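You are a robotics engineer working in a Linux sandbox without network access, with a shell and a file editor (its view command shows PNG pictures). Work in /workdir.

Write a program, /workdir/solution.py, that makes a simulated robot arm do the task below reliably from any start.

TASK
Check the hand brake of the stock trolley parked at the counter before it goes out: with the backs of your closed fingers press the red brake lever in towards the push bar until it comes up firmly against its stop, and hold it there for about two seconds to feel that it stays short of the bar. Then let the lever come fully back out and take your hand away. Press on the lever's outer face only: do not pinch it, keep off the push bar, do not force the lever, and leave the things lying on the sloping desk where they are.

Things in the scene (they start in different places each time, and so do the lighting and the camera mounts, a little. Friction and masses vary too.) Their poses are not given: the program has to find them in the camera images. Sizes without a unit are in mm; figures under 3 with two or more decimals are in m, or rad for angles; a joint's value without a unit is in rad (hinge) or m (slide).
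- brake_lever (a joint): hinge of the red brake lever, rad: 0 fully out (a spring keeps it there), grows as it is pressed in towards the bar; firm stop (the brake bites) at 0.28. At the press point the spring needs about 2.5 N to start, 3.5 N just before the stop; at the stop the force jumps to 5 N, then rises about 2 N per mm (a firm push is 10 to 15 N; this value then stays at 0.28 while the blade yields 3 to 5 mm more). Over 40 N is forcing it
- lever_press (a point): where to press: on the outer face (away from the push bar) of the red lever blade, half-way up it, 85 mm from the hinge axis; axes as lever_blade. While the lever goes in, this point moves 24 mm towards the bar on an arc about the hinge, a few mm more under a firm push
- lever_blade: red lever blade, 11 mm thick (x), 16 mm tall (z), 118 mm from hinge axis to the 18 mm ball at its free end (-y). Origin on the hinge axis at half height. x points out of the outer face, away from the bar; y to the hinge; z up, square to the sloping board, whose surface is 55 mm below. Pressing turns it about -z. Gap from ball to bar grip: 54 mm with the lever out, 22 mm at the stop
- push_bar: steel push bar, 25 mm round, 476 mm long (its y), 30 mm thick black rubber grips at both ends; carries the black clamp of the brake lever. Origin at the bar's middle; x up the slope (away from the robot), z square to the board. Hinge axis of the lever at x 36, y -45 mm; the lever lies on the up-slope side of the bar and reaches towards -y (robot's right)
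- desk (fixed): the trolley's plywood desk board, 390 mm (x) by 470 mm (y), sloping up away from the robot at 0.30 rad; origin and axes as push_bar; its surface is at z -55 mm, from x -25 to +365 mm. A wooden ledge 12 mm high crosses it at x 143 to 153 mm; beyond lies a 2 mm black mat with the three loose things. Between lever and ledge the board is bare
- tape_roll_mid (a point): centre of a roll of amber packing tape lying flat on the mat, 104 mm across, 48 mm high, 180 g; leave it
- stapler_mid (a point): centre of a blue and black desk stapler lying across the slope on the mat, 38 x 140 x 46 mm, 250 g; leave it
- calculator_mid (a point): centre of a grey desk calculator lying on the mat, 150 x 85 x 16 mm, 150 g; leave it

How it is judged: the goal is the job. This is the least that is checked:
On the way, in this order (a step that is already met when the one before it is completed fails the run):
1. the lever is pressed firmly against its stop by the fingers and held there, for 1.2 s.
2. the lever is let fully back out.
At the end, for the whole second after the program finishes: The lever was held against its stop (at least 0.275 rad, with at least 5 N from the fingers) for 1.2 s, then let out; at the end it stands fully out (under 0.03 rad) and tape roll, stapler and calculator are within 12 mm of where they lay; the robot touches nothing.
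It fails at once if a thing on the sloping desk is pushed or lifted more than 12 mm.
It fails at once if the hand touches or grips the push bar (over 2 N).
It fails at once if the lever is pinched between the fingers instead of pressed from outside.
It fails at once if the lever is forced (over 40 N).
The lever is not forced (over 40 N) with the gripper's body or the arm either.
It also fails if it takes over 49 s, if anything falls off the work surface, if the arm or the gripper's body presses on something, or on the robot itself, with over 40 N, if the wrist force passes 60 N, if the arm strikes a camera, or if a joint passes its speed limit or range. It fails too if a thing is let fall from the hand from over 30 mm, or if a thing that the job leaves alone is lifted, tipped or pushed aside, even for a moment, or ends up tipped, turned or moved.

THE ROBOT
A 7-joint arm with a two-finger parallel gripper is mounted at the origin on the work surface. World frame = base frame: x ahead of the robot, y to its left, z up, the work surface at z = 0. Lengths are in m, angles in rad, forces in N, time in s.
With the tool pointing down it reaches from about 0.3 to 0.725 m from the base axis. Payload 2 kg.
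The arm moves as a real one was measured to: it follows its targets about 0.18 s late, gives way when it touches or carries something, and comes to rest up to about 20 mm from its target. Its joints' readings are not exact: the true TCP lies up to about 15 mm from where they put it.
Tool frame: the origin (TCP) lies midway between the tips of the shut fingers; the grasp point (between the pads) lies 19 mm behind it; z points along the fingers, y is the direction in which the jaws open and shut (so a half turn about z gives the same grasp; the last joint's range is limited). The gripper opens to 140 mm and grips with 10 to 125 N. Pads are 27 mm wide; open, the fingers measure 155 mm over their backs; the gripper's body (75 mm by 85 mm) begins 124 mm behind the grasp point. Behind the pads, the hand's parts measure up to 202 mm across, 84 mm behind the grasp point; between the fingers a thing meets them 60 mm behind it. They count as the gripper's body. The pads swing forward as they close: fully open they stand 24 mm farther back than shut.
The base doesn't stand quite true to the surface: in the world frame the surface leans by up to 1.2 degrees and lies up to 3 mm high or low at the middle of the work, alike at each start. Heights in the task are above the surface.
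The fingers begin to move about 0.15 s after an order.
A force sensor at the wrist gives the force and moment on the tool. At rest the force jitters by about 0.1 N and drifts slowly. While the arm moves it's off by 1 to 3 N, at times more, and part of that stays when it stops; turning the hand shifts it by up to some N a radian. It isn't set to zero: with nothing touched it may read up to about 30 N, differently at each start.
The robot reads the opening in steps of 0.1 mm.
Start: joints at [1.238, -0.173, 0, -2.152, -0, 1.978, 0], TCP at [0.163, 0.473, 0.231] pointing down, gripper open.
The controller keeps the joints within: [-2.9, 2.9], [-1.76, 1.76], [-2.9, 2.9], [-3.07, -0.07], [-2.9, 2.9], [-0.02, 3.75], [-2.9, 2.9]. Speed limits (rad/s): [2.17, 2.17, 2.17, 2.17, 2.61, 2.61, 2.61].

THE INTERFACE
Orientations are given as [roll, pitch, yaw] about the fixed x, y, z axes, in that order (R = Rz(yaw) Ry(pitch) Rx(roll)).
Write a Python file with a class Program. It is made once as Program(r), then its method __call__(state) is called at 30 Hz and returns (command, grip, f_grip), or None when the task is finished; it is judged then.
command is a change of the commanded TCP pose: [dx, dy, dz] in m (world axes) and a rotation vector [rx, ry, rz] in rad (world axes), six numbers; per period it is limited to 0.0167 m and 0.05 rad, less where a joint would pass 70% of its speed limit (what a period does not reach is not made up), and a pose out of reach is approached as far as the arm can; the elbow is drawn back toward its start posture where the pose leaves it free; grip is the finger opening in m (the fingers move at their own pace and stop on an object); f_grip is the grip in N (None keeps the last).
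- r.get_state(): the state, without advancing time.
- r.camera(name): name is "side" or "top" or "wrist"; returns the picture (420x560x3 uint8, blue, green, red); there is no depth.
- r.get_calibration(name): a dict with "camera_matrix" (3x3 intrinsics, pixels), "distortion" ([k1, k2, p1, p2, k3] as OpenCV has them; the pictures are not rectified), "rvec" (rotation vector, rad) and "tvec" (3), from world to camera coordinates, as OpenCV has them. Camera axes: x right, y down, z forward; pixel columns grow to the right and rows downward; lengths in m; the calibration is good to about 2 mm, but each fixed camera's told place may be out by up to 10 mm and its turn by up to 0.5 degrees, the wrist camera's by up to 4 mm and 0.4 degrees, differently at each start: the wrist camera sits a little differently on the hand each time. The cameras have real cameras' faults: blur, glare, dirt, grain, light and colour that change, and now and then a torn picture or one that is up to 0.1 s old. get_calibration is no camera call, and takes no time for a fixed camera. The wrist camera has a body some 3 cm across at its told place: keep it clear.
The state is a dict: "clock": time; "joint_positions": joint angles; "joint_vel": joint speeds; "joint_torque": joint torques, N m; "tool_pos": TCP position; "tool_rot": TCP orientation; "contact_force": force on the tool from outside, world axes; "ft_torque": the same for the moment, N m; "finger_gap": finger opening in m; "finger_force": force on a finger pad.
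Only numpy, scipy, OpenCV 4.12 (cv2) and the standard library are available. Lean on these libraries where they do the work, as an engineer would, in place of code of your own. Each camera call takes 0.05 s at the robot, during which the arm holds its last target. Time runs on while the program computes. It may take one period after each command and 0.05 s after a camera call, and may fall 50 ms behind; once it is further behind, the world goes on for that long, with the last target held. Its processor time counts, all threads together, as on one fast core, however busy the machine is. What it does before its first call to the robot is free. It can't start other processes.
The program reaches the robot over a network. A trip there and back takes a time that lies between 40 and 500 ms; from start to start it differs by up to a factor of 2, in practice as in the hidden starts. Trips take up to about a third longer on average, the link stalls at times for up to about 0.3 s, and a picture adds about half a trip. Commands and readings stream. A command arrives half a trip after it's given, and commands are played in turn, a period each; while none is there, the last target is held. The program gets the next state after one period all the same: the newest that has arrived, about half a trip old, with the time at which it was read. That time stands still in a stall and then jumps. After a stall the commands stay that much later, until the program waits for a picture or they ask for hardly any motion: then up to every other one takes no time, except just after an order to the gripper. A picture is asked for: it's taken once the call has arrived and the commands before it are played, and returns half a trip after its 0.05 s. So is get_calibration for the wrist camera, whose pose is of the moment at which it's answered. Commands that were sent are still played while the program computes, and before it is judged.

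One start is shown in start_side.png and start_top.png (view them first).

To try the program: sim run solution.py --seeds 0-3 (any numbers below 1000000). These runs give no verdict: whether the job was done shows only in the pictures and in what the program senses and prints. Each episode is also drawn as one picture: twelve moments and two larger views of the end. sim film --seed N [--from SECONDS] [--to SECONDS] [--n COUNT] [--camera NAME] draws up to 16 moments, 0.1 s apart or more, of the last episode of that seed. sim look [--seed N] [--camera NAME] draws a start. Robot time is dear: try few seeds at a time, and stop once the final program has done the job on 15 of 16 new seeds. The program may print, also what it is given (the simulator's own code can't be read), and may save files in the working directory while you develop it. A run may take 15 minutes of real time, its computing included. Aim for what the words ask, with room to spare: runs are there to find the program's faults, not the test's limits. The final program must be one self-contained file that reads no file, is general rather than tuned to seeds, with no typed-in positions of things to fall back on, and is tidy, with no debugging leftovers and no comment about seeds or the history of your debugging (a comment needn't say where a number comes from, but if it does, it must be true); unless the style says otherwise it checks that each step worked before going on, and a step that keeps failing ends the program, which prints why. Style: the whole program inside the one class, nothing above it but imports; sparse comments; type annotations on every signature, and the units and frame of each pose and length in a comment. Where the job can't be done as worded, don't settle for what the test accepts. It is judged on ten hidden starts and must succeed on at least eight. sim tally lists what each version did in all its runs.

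View /workdir/start_side.png

View /workdir/start_top.png

```bash
cd /workdir; ls -la; sim --help; nproc; python3 -V
```

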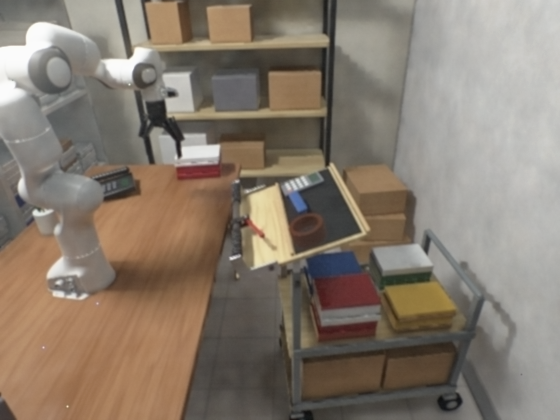

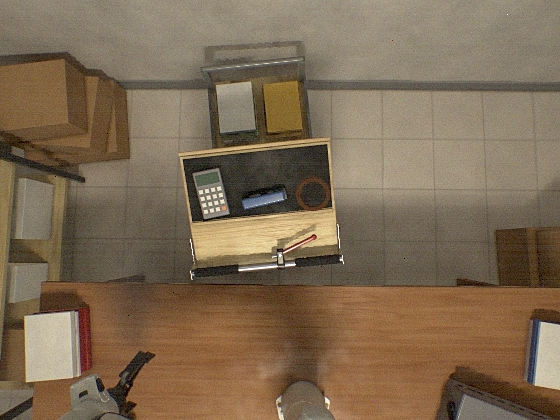

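```text
total 708
drwxr-xr-x  3 agent agent   4096 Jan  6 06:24 .
drwxr-xr-x 23 root  root    4096 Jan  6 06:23 ..
drwxr-xr-x  2 agent agent   4096 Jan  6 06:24 pics
-rw-r--r--  1 agent agent 251861 Jan  1  1970 start_side.png
-rw-r--r--  1 agent agent 454701 Jan  1  1970 start_top.png
usage: sim [-h] {run,look,film,tally} ...

positional arguments:
  {run,look,film,tally}

options:
  -h, --help            show this help message and exit
4
Python 3.13.15
```

```bash
cd /workdir; for c in run look film tally; do sim $c --help; done; ls pics; python3 -c "
import cv2
for n in ['side','top']:
    im=cv2.imread(f'start_{n}.png')
    c=im[130:300,170:370]
    cv2.imwrite(f'/tmp/{n}.png',cv2.resize(c,None,fx=5,fy=5,interpolation=cv2.INTER_CUBIC))
"
```

View /tmp/top.png

View /tmp/side.png

```text
usage: sim run [-h] [--seeds SEEDS] [--film] program

positional arguments:
  program

options:
  -h, --help     show this help message and exit
  --seeds SEEDS
  --film
usage: sim look [-h] [--seed SEED] [--camera CAMERA]

options:
  -h, --help       show this help message and exit
  --seed SEED
  --camera CAMERA
usage: sim film [-h] [--seed SEED] [--from START] [--to STOP] [--n N]
                [--camera CAMERA]

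options:
  -h, --help       show this help message and exit
  --seed SEED
  --from START
  --to STOP
  --n N
  --camera CAMERA
usage: sim tally [-h] [program]

positional arguments:
  program

options:
  -h, --help  show this help message and exit
```

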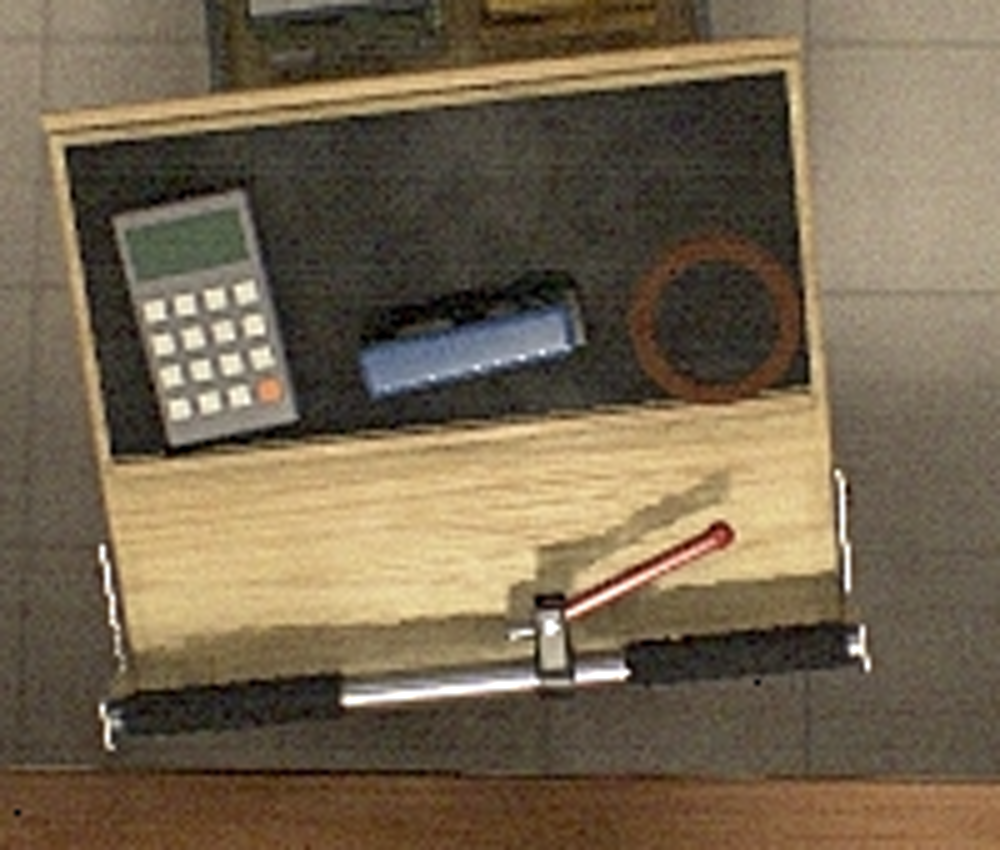

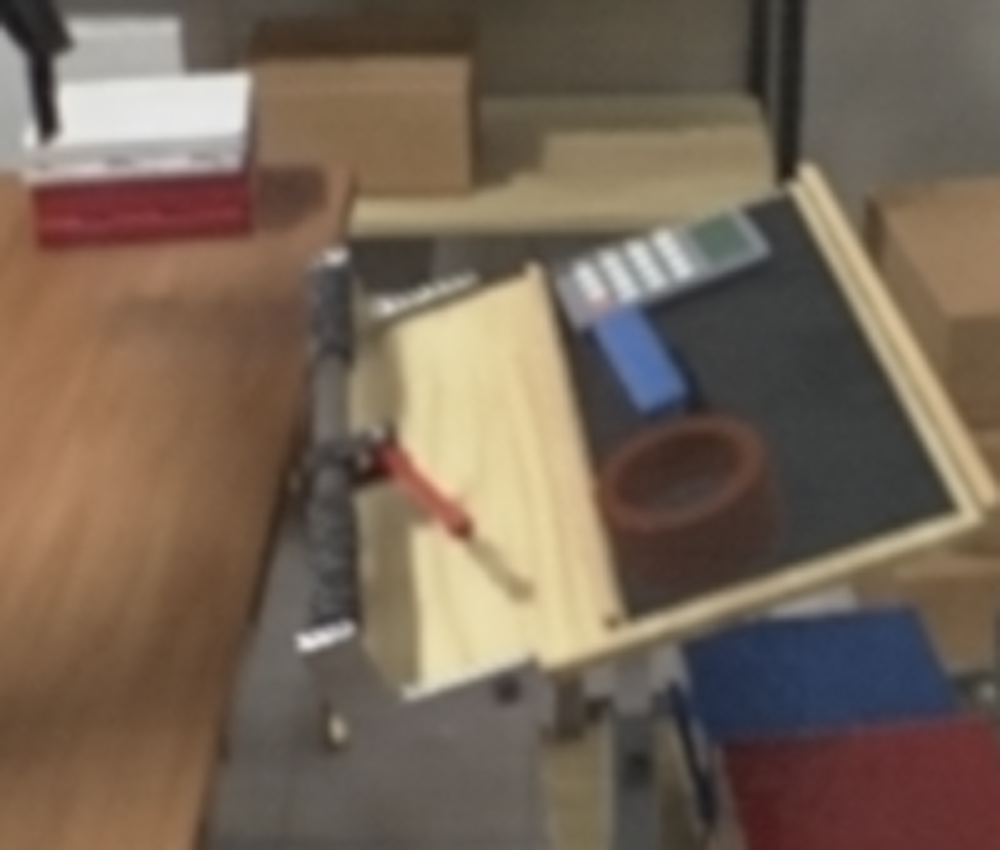

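```bash
cd /workdir; for s in 1 2 3 4 5 6; do sim look --seed $s --camera top; sim look --seed $s --camera side; done; sim look --seed 1 --camera wrist; ls pics
cat > probe.py <<'E'
import numpy as np, cv2, pickle
class Program:
    def __init__(s,r):
        s.r=r
        np.set_printoptions(precision=4,suppress=True)
        print(r.get_state())
        for n in ['side','top','wrist']:
            print(n,r.get_calibration(n), r.get_state()['clock'])
    def __call__(s,st): return None
E
sim run probe.py --seeds 1
```

```text
picture: /workdir/pics/look_1.png
picture: /workdir/pics/look_2.png
picture: /workdir/pics/look_3.png
picture: /workdir/pics/look_4.png
picture: /workdir/pics/look_5.png
picture: /workdir/pics/look_6.png
picture: /workdir/pics/look_7.png
picture: /workdir/pics/look_8.png
picture: /workdir/pics/look_9.png
picture: /workdir/pics/look_10.png
picture: /workdir/pics/look_11.png
picture: /workdir/pics/look_12.png
picture: /workdir/pics/look_13.png
look_1.png
look_10.png
look_11.png
look_12.png
look_13.png
look_2.png
look_3.png
look_4.png
look_5.png
look_6.png
look_7.png
look_8.png
look_9.png
seed 1: ran (1.35 s)
  peaks (forces smoothed over 0.04 s; joint_speed as a share of its limit): {'wrist_N': 0.05, 'joint_speed': 0.0}
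  printed:
    {'clock': 0.0, 'joint_positions': array([ 1.238 , -0.1682,  0.    , -2.1511,  0.    ,  1.9786, -0.    ]), 'joint_vel': array([-0.003 , -0.    ,  0.0036,  0.003 ,  0.0026,  0.0029,  0.0012]), 'joint_torque': array([ -0.3643, -26.4027,  -0.5191,  24.2884,   0.6765,   2.653 ,
            -0.0517]), 'tool_pos': array([0.1633, 0.4724, 0.2289]), 'tool_rot': array([3.1416, 0.0043, 1.238 ]), 'contact_force': array([ 1.5459, -9.7822, -4.4467]), 'ft_torque': array([-0.107 ,  0.0201, -0.1115]), 'finger_force': 0.0, 'finger_gap': 0.14005599999999999}
    side {'camera_matrix': array([[381.5233,   0.    , 279.5   ],
           [  0.    , 381.5233, 209.5   ],
           [  0.    ,   0.    ,   1.    ]]), 'distortion': array([-0.05,  0.06,  0.  ,  0.  ,  0.  ]), 'rvec': array([ 2.0957, -0.0371, -0.0307]), 'tvec': array([-0.6373,  0.2381,  1.2154])} 0.0
    top {'camera_matrix': array([[377.475 ,   0.    , 287.9408],
           [  0.    , 377.0667, 210.025 ],
           [  0.    ,   0.    ,   1.    ]]), 'distortion': array([-0.0546,  0.0641,  0.0003, -0.    , -0.0207]), 'rvec': array([ 2.1453, -2.1898,  0.0945]), 'tvec': array([0.0719, 0.6556, 1.3205])} 0.0
    wrist {'camera_matrix': array([[344.4087,   0.    , 280.5238],
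           [  0.    , 343.49  , 205.86  ],
           [  0.    ,   0.    ,   1.    ]]), 'distortion': array([-0.0514,  0.0533, -0.0005,  0.0001, -0.0171]), 'rvec': array([-0.5103, -3.0424, -0.3443]), 'tvec': array([-0.0114, -0.5142,  0.3471])} 0.025
1 run
```

```bash
cd /workdir; python3 -c "
import cv2,numpy as np
ims=[cv2.imread(f'pics/look_{i}.png') for i in range(1,14)]
print(ims[0].shape)
cv2.imwrite('/tmp/a.png',np.vstack([np.hstack(ims[0:6:2]),np.hstack(ims[6:12:2])]))
cv2.imwrite('/tmp/b.png',np.vstack([np.hstack(ims[1:6:2]),np.hstack(ims[7:12:2])]))
"
```

View /tmp/a.png

View /tmp/b.png

View /workdir/pics/look_13.png

```text
(420, 560, 3)
```

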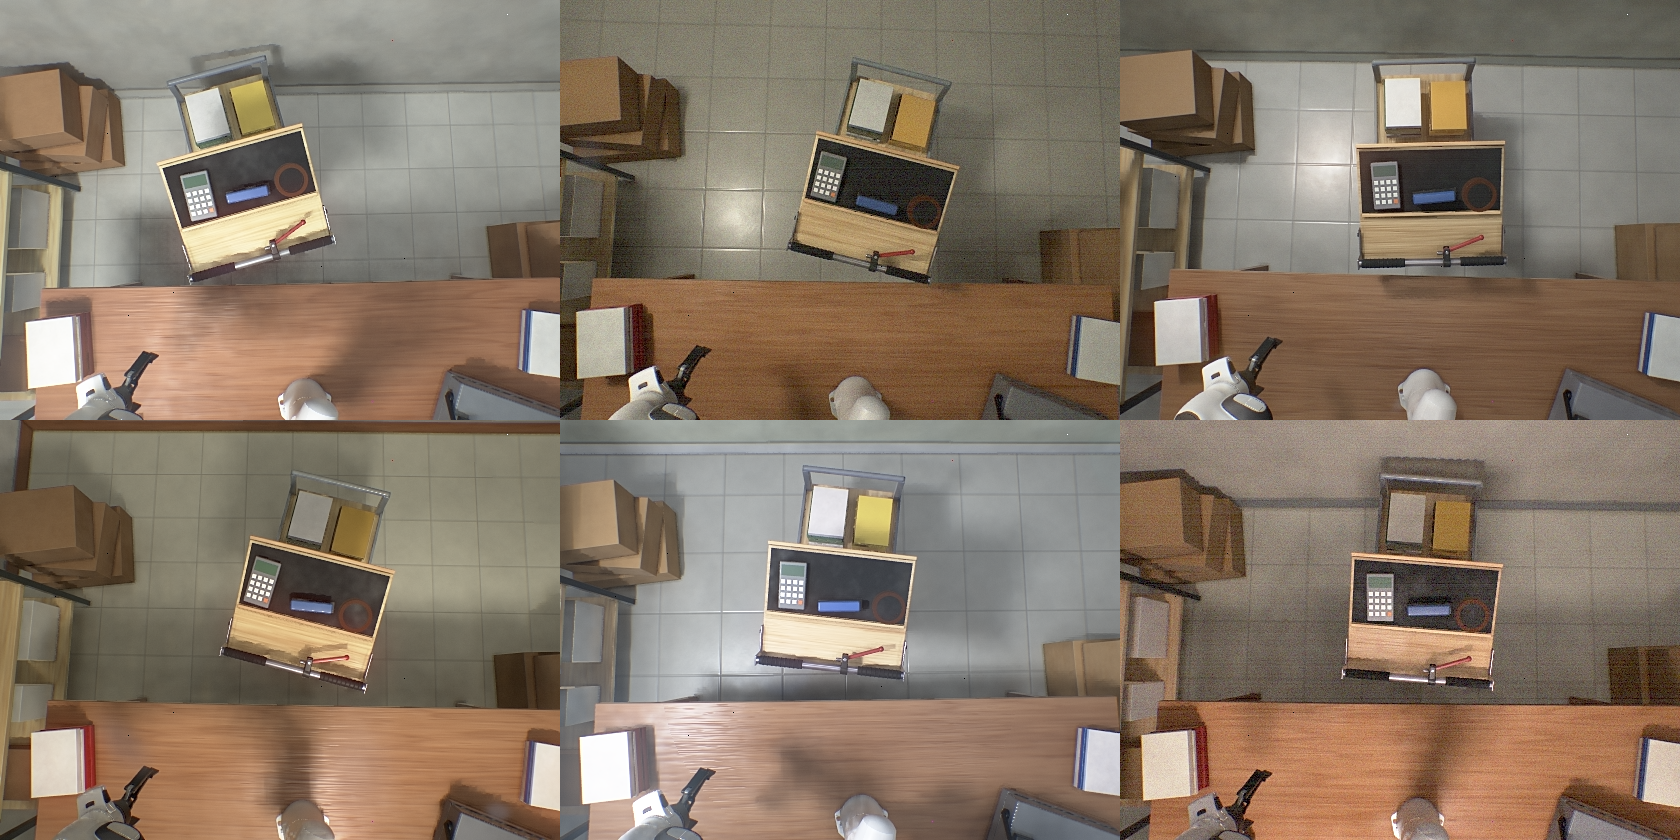

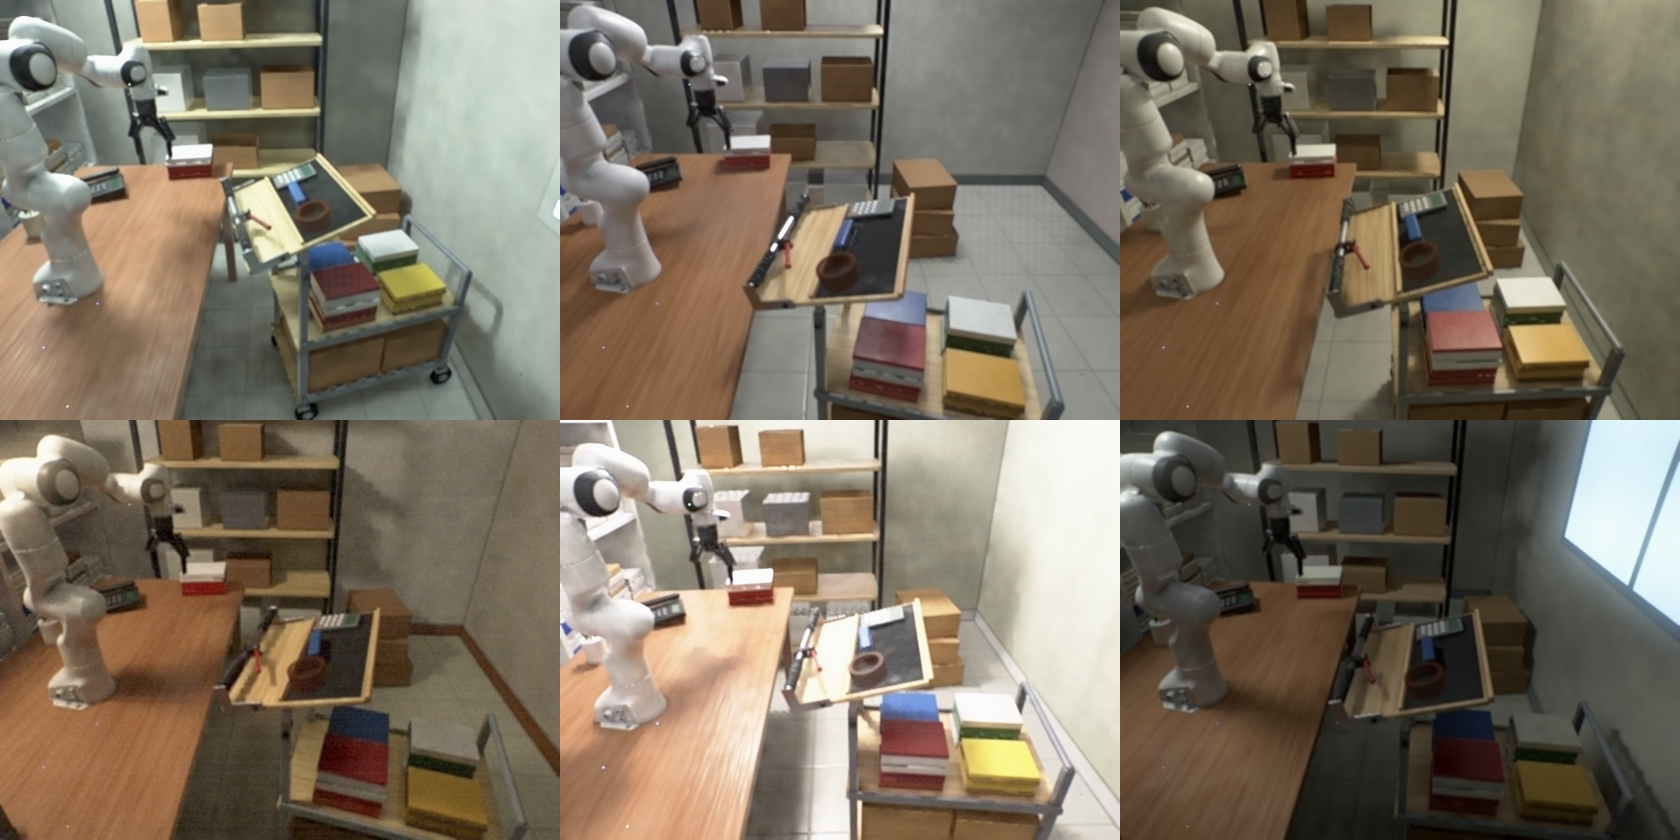

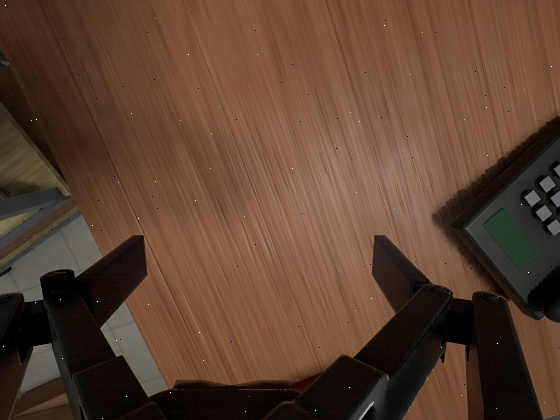

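```bash
cd /workdir; mkdir -p data; cat > probe.py <<'E'
import numpy as np, cv2, pickle, glob
class Program:
    def __init__(s,r):
        d={}
        for n in ['side','top']:
            d[n]=(r.camera(n),r.get_calibration(n))
        d['wc']=r.get_calibration('wrist'); d['st']=r.get_state()
        print(d['st']['clock'])
        pickle.dump(d,open('data/start_%.4f.pkl'%abs(d['top'][1]['tvec'][0]*10+d['top'][1]['tvec'][1]),'wb'))
    def __call__(s,st): return None
E
sim run probe.py --seeds 1-6; ls data; cat > /tmp/g.py <<'E'
import pickle,glob,numpy as np
from scipy.spatial.transform import Rotation as R
np.set_printoptions(precision=4,suppress=True)
for f in sorted(glob.glob('data/start*')):
    d=pickle.load(open(f,'rb'))
    for n in ['side','top']:
        c=d[n][1]; print(n,-R.from_rotvec(c['rvec']).inv().apply(c['tvec']),end=' ')
    c=d['wc']; Rc=R.from_rotvec(c['rvec']).inv(); Rt=R.from_euler('xyz',d['st']['tool_rot'])
    print('\n', Rt.inv().apply(-Rc.apply(c['tvec'])-d['st']['tool_pos']), (Rt.inv()*Rc).as_matrix().ravel())
E
python3 /tmp/g.py
```

```text
seed 1: ran (1.61 s)
  peaks (forces smoothed over 0.04 s; joint_speed as a share of its limit): {'wrist_N': 0.05, 'joint_speed': 0.0}
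  printed:
    0.2833
seed 2: ran (1.56 s)
  peaks (forces smoothed over 0.04 s; joint_speed as a share of its limit): {'wrist_N': 0.05, 'joint_speed': 0.0}
  printed:
    0.2417
seed 3: ran (1.64 s)
  peaks (forces smoothed over 0.04 s; joint_speed as a share of its limit): {'wrist_N': 0.05, 'joint_speed': 0.0}
  printed:
    0.3167
seed 4: ran (1.66 s)
  peaks (forces smoothed over 0.04 s; joint_speed as a share of its limit): {'wrist_N': 0.05, 'joint_speed': 0.0}
  printed:
    0.325
seed 5: ran (1.56 s)
  peaks (forces smoothed over 0.04 s; joint_speed as a share of its limit): {'wrist_N': 0.05, 'joint_speed': 0.0}
  printed:
    0.2417
seed 6: ran (1.66 s)
  peaks (forces smoothed over 0.04 s; joint_speed as a share of its limit): {'wrist_N': 0.05, 'joint_speed': 0.0}
  printed:
    0.325
6 run
start_0.9131.pkl
start_0.9356.pkl
start_1.1244.pkl
start_1.1554.pkl
start_1.2295.pkl
start_1.3744.pkl
side [ 0.6531 -0.9508  0.7928] top [0.564  0.0329 1.3733] 
 [-0.0772 -0.0116 -0.2239] [-0.0003  0.9737  0.2277 -1.     -0.0004  0.0002  0.0003 -0.2277  0.9737]
side [ 0.6519 -0.9349  0.8138] top [0.5417 0.0623 1.3877] 
 [-0.0772 -0.0116 -0.2239] [-0.0003  0.9737  0.2277 -1.     -0.0004  0.0002  0.0003 -0.2277  0.9737]
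side [ 0.6339 -0.9274  0.7793] top [0.5543 0.0457 1.3876] 
 [-0.0772 -0.0116 -0.2239] [-0.0003  0.9737  0.2277 -1.     -0.0004  0.0002  0.0003 -0.2277  0.9737]
side [ 0.6352 -0.9449  0.7992] top [0.5386 0.0579 1.3685] 
 [-0.0772 -0.0116 -0.2239] [-0.0003  0.9737  0.2277 -1.     -0.0004  0.0002  0.0003 -0.2277  0.9737]
side [ 0.6699 -0.9698  0.8056] top [0.5286 0.0336 1.3796] 
 [-0.0772 -0.0116 -0.2239] [-0.0003  0.9737  0.2277 -1.     -0.0004  0.0002  0.0003 -0.2277  0.9737]
side [ 0.6542 -0.9412  0.7913] top [0.5267 0.0473 1.3781] 
 [-0.0772 -0.0116 -0.2239] [-0.0003  0.9737  0.2277 -1.     -0.0004  0.0002  0.0003 -0.2277  0.9737]
```

```bash
cd /workdir; cat > /tmp/c.py <<'E'
import pickle,glob,numpy as np,cv2,time
from scipy.spatial.transform import Rotation as R
from scipy import ndimage, optimize
np.set_printoptions(precision=4,suppress=True)
A=.364
def redness(im,s):
    f=cv2.GaussianBlur(im.astype(np.float32),(0,0),s)+8
    return np.log(f[...,2]/f[...,1])
def frames(yaw): return (R.from_euler('z',np.atleast_1d(yaw))*R.from_euler('y',-.3)*R.from_euler('z',A)).as_matrix()
def proj(c,P):
    return cv2.projectPoints(P.reshape(-1,3),c['rvec'],c['tvec'],c['camera_matrix'],c['distortion'])[0].reshape(*P.shape[:-1],2)
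def rays(c,uv):
    n=cv2.undistortPoints(uv.reshape(-1,1,2).astype(float),c['camera_matrix'],c['distortion']).reshape(-1,2)
    inv=R.from_rotvec(c['rvec']).inv()
    return -inv.apply(c['tvec']),inv.apply(np.c_[n,np.ones(len(n))])
def score(red,c,poses):
    M=frames(poses[:,3])
    ends=proj(c,poses[:,None,:3]+np.array([.045,-.05])[None,:,None]*M[:,None,:,1])
    d=ends[:,1]-ends[:,0]; n=d[:,::-1]*[1,-1]/np.linalg.norm(d,axis=1,keepdims=True)
    pts=ends[:,None,0]+np.linspace(0,1,10)[None,:,None]*d[:,None]
    s=lambda p: ndimage.map_coordinates(red,[p[...,1],p[...,0]],order=1,mode='nearest')
    ridge=s(pts)-np.maximum(s(pts+6*n[:,None]),s(pts-6*n[:,None]))
    return np.clip(ridge,-.1,.4).mean(1)
out=[]
for f in sorted(glob.glob('data/start*')):
    d=pickle.load(open(f,'rb')); t=time.time()
    rt,rs=redness(d['top'][0],1.2),redness(d['side'][0],1.); ct,cs=d['top'][1],d['side'][1]
    hat=cv2.morphologyEx(rt,cv2.MORPH_TOPHAT,np.ones((9,9)))
    v,u=np.nonzero(hat>.12); o,dr=rays(ct,np.c_[u,v]); P=o+dr*((.1-o[2])/dr[:,2:])
    k=(P[:,0]>.3)&(np.hypot(P[:,0],P[:,1])<.75)&(abs(P[:,1])<.45); P=P[k][np.argsort(-hat[v,u][k])[:600]]
    yaws=np.linspace(-.7,.7,21)
    poses=np.c_[np.repeat(P,len(yaws),0),np.tile(yaws,len(P))]
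    sc=score(rt,ct,poses); b=poses[sc.argmax()]
    far=np.linalg.norm(poses[:,:3]-b[:3],axis=1)>.07
    zs=np.arange(-.1,.35,.003); PP=np.c_[o+(b[:3]-o)*((zs-o[2])/(b[2]-o[2]))[:,None],np.full(len(zs),b[3])]
    s2=score(rs,cs,PP); b=PP[s2.argmax()]
    print(k.sum(),b,sc.max(),sc[far].max(),s2.max(),s2[abs(zs-b[2])>.04].max(),time.time()-t)
    row=[]
    for n,red in (('top',rt),('side',rs)):
        e=proj(d[n][1],b[:3]+np.array([.068,-.05])[:,None]*frames(b[3])[0,:,1]); c=e.mean(0).astype(int)
        im=cv2.resize(d[n][0][c[1]-35:c[1]+35,c[0]-35:c[0]+35],None,fx=4,fy=4)
        for p in e: cv2.circle(im,tuple(((p-c+35.5)*4).astype(int)),3,(0,255,0),-1)
        row+=[im,cv2.cvtColor(cv2.resize(np.clip(red[c[1]-35:c[1]+35,c[0]-35:c[0]+35]*200,0,255).astype(np.uint8),None,fx=4,fy=4),8)]
    out.append(np.vstack(row))
cv2.imwrite('/tmp/a.png',np.hstack(out))
E
python3 /tmp/c.py
```

View /tmp/a.png

```text
548 [ 0.5514 -0.1119  0.209  -0.07  ] 0.2937656 0.1370889 0.2872988 -0.0029777363 0.050954580307006836
763 [ 0.5191 -0.1126  0.158  -0.21  ] 0.4 0.14194368 0.1867843 0.08377639 0.04588747024536133
699 [ 0.5275 -0.1256  0.185   0.07  ] 0.39593858 0.17763078 0.31831756 0.02421764 0.04642319679260254
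359 [ 0.5638 -0.012   0.167  -0.07  ] 0.37641412 0.09462754 0.06666199 0.023339001 0.027843713760375977
693 [ 0.5597 -0.0806  0.188  -0.21  ] 0.21833917 0.20752797 0.34247038 0.15110053 0.045551300048828125
640 [0.5786 0.0488 0.182  0.28  ] 0.39292318 0.20550863 0.16826858 0.0015932976 0.04374861717224121
```

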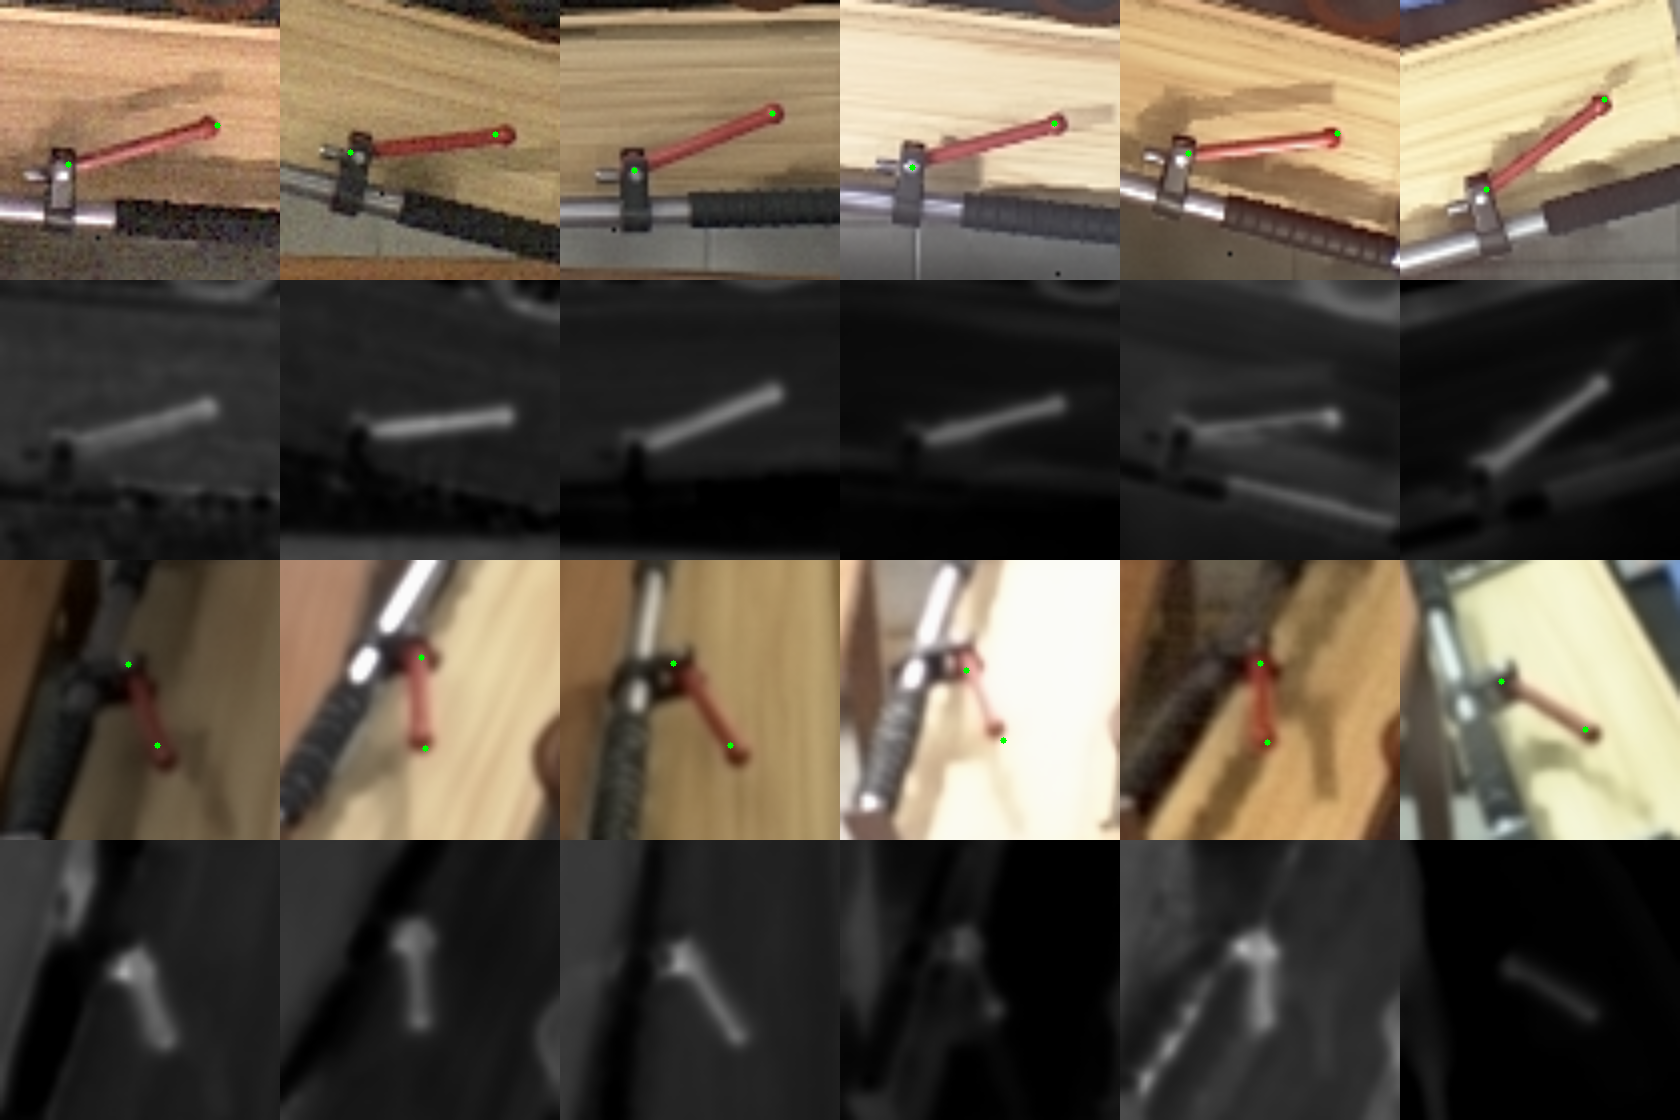

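```bash
cd /workdir; cat > explore.py <<'E'
import numpy as np, cv2, pickle
from scipy.spatial.transform import Rotation as R
from scipy import ndimage
A=.364
def redness(im,s):
    f=cv2.GaussianBlur(im.astype(np.float32),(0,0),s)+8
    return np.log(f[...,2]/f[...,1])
def frames(yaw): return (R.from_euler('z',np.atleast_1d(yaw))*R.from_euler('y',-.3)*R.from_euler('z',A)).as_matrix()
def proj(c,P):
    return cv2.projectPoints(P.reshape(-1,3),c['rvec'],c['tvec'],c['camera_matrix'],c['distortion'])[0].reshape(*P.shape[:-1],2)
def rays(c,uv):
    n=cv2.undistortPoints(uv.reshape(-1,1,2).astype(float),c['camera_matrix'],c['distortion']).reshape(-1,2)
    inv=R.from_rotvec(c['rvec']).inv()
    return -inv.apply(c['tvec']),inv.apply(np.c_[n,np.ones(len(n))])
def score(red,c,poses):
    M=frames(poses[:,3])
    ends=proj(c,poses[:,None,:3]+np.array([.045,-.05])[None,:,None]*M[:,None,:,1])
    d=ends[:,1]-ends[:,0]; n=d[:,::-1]*[1,-1]/np.linalg.norm(d,axis=1,keepdims=True)
    pts=ends[:,None,0]+np.linspace(0,1,10)[None,:,None]*d[:,None]
    s=lambda p: ndimage.map_coordinates(red,[p[...,1],p[...,0]],order=1,mode='nearest')
    ridge=s(pts)-np.maximum(s(pts+6*n[:,None]),s(pts-6*n[:,None]))
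    return np.clip(ridge,-.1,.4).mean(1)
class Program:
    def __init__(s,r):
        s.r=r; s.g=s.run(); s.log=[]; s.pics=[]; s.st=r.get_state()
        s.p=s.st['tool_pos'].copy(); s.R=R.from_euler('xyz',s.st['tool_rot'])
    def __call__(s,st):
        s.st=st; c=next(s.g,None)
        s.log.append((st,s.p.copy(),s.R.as_rotvec()))
        if c is None:
            pickle.dump((s.log,s.pics,s.b),open('data/ex_%.3f.pkl'%s.b[0],'wb')); return None
        return c,0.,20.
    def move(s,p,Q,T):
        n=int(T*30); u=np.linspace(0,1,n+1); w=np.diff(u*u*(3-2*u)); d=p-s.p; rv=(Q*s.R.inv()).as_rotvec()
        for k in w:
            s.p=s.p+k*d; s.R=R.from_rotvec(k*rv)*s.R
            yield np.r_[k*d,k*rv]
    def wait(s,T):
        for i in range(int(T*30)): yield np.zeros(6)
    def pic(s):
        im=s.r.camera('wrist'); st=s.r.get_state(); c=s.r.get_calibration('wrist'); s.pics.append((im,c,st,s.r.get_state()))
        print(round(st['clock'],2),(st['tool_pos']-s.p).round(4),(R.from_euler('xyz',st['tool_rot'])*s.R.inv()).as_rotvec().round(3),st['contact_force'].round(1),st['joint_positions'].round(2))
    def run(s):
        d={n:(s.r.camera(n),s.r.get_calibration(n)) for n in('top','side')}
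        rt,rs=redness(d['top'][0],1.2),redness(d['side'][0],1.); ct,cs=d['top'][1],d['side'][1]
        hat=cv2.morphologyEx(rt,cv2.MORPH_TOPHAT,np.ones((9,9)))
        v,u=np.nonzero(hat>.12); o,dr=rays(ct,np.c_[u,v]); P=o+dr*((.1-o[2])/dr[:,2:])
        k=(P[:,0]>.3)&(np.hypot(P[:,0],P[:,1])<.75)&(abs(P[:,1])<.45); P=P[k][np.argsort(-hat[v,u][k])[:600]]
        yaws=np.linspace(-.7,.7,21)
        poses=np.c_[np.repeat(P,len(yaws),0),np.tile(yaws,len(P))]
        sc=score(rt,ct,poses); b=poses[sc.argmax()]
        zs=np.arange(-.1,.35,.003); PP=np.c_[o+(b[:3]-o)*((zs-o[2])/(b[2]-o[2]))[:,None],np.full(len(zs),b[3])]
        b=s.b=PP[score(rs,cs,PP).argmax()]; print(b)
        M=frames(b[3])[0]; Q=R.from_matrix(M@np.array([[0,1,0],[1,0,0],[0,0,-1.]]))
        at=lambda *v: b[:3]+M@np.array(v)
        yield from s.move(s.p+[0,0,.1],s.R,1)
        yield from s.move(at(.04,.04,.11),Q,4)
        for v in [(.04,.04,.11),(-.04,.04,.07),(.04,.04,.06),(.04,-.017,.05),(.04,-.017,-.015)]:
            yield from s.move(at(*v),Q,1.2); yield from s.wait(.8); s.pic()
        yield from s.move(at(.04,-.017,.08),Q,1.2); yield from s.wait(.8); s.pic()
E
sim run explore.py --seeds 3-4; ls data pics
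```

```text
seed 3: ran (19.87 s, 0.06 s of it while the program computed)
  peaks (forces smoothed over 0.04 s; joint_speed as a share of its limit): {'wrist_N': 1.08, 'joint_speed': 0.29}
  printed:
    [ 0.52745136 -0.12561619  0.185       0.07      ]
    7.46 [-0.0099  0.001  -0.0045] [ 0.004  0.025 -0.009] [3.5 0.4 0.3] [ 0.17 -0.46 -0.32 -2.34 -0.1   2.17 -2.08]
    9.66 [-0.0035 -0.0006 -0.0035] [ 0.006  0.037 -0.008] [3.5 0.3 0.4] [-0.05 -0.54 -0.22 -2.56 -0.03  2.28 -2.24]
    11.86 [-0.01    0.0002 -0.0058] [-0.001  0.023  0.02 ] [ 3.3  0.3 -0.1] [-0.08 -0.36 -0.1  -2.4   0.05  2.31 -2.22]
    14.07 [-0.0104  0.0015 -0.0054] [ 0.004  0.026 -0.009] [3.4 0.5 0.3] [-0.15 -0.25 -0.11 -2.29  0.09  2.31 -2.31]
    16.27 [-0.0057  0.0005 -0.003 ] [ 0.005  0.032 -0.008] [3.8 0.3 0.5] [-0.18 -0.11 -0.07 -2.3   0.13  2.45 -2.33]
    18.48 [ 0.0041  0.0027 -0.0064] [ 0.016 -0.005 -0.009] [3.8 0.3 0.2] [-0.21 -0.27 -0.06 -2.26  0.13  2.27 -2.33]
seed 4: ran (19.94 s, 0.06 s of it while the program computed)
  peaks (forces smoothed over 0.04 s; joint_speed as a share of its limit): {'wrist_N': 1.08, 'joint_speed': 0.23}
  printed:
    [ 0.55966765 -0.08064086  0.188      -0.21      ]
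    7.47 [-0.01   -0.0007 -0.0045] [-0.     0.021 -0.012] [-10.8  -2.3  -4.2] [ 0.22 -0.32 -0.22 -2.22 -0.16  2.17 -1.63]
    9.68 [-0.0015 -0.0012 -0.0038] [-0.001  0.031 -0.012] [-10.9  -2.2  -3.9] [ 0.06 -0.44 -0.11 -2.48 -0.14  2.31 -1.69]
    11.9 [-0.0069 -0.0008 -0.0052] [-0.002  0.012 -0.008] [-11.1  -2.2  -4.2] [ 0.02 -0.24 -0.05 -2.28 -0.09  2.32 -1.69]
    14.11 [-0.0104  0.0001 -0.005 ] [ 0.     0.022 -0.012] [-10.9  -2.1  -4.1] [-0.06 -0.19 -0.07 -2.23 -0.06  2.32 -1.82]
    16.32 [-0.0051 -0.0008 -0.0029] [-0.001  0.027 -0.012] [-11.1  -2.2  -3.9] [-0.1  -0.05 -0.04 -2.24 -0.05  2.46 -1.82]
    18.54 [ 0.0035 -0.0017 -0.0063] [-0.003 -0.005 -0.012] [-11.   -2.2  -4.1] [-0.11 -0.22 -0.02 -2.2  -0.04  2.29 -1.83]
seed 3 drawn, picture: /workdir/pics/film_9_3.png
seed 4 drawn, picture: /workdir/pics/film_9_4.png
2 run
data:
ex_0.527.pkl
ex_0.560.pkl
start_0.9131.pkl
start_0.9356.pkl
start_1.1244.pkl
start_1.1554.pkl
start_1.2295.pkl
start_1.3744.pkl

pics:
film_9_3.png
film_9_4.png
look_1.png
look_10.png
look_11.png
look_12.png
look_13.png
look_2.png
look_3.png
look_4.png
look_5.png
look_6.png
look_7.png
look_8.png
look_9.png
```

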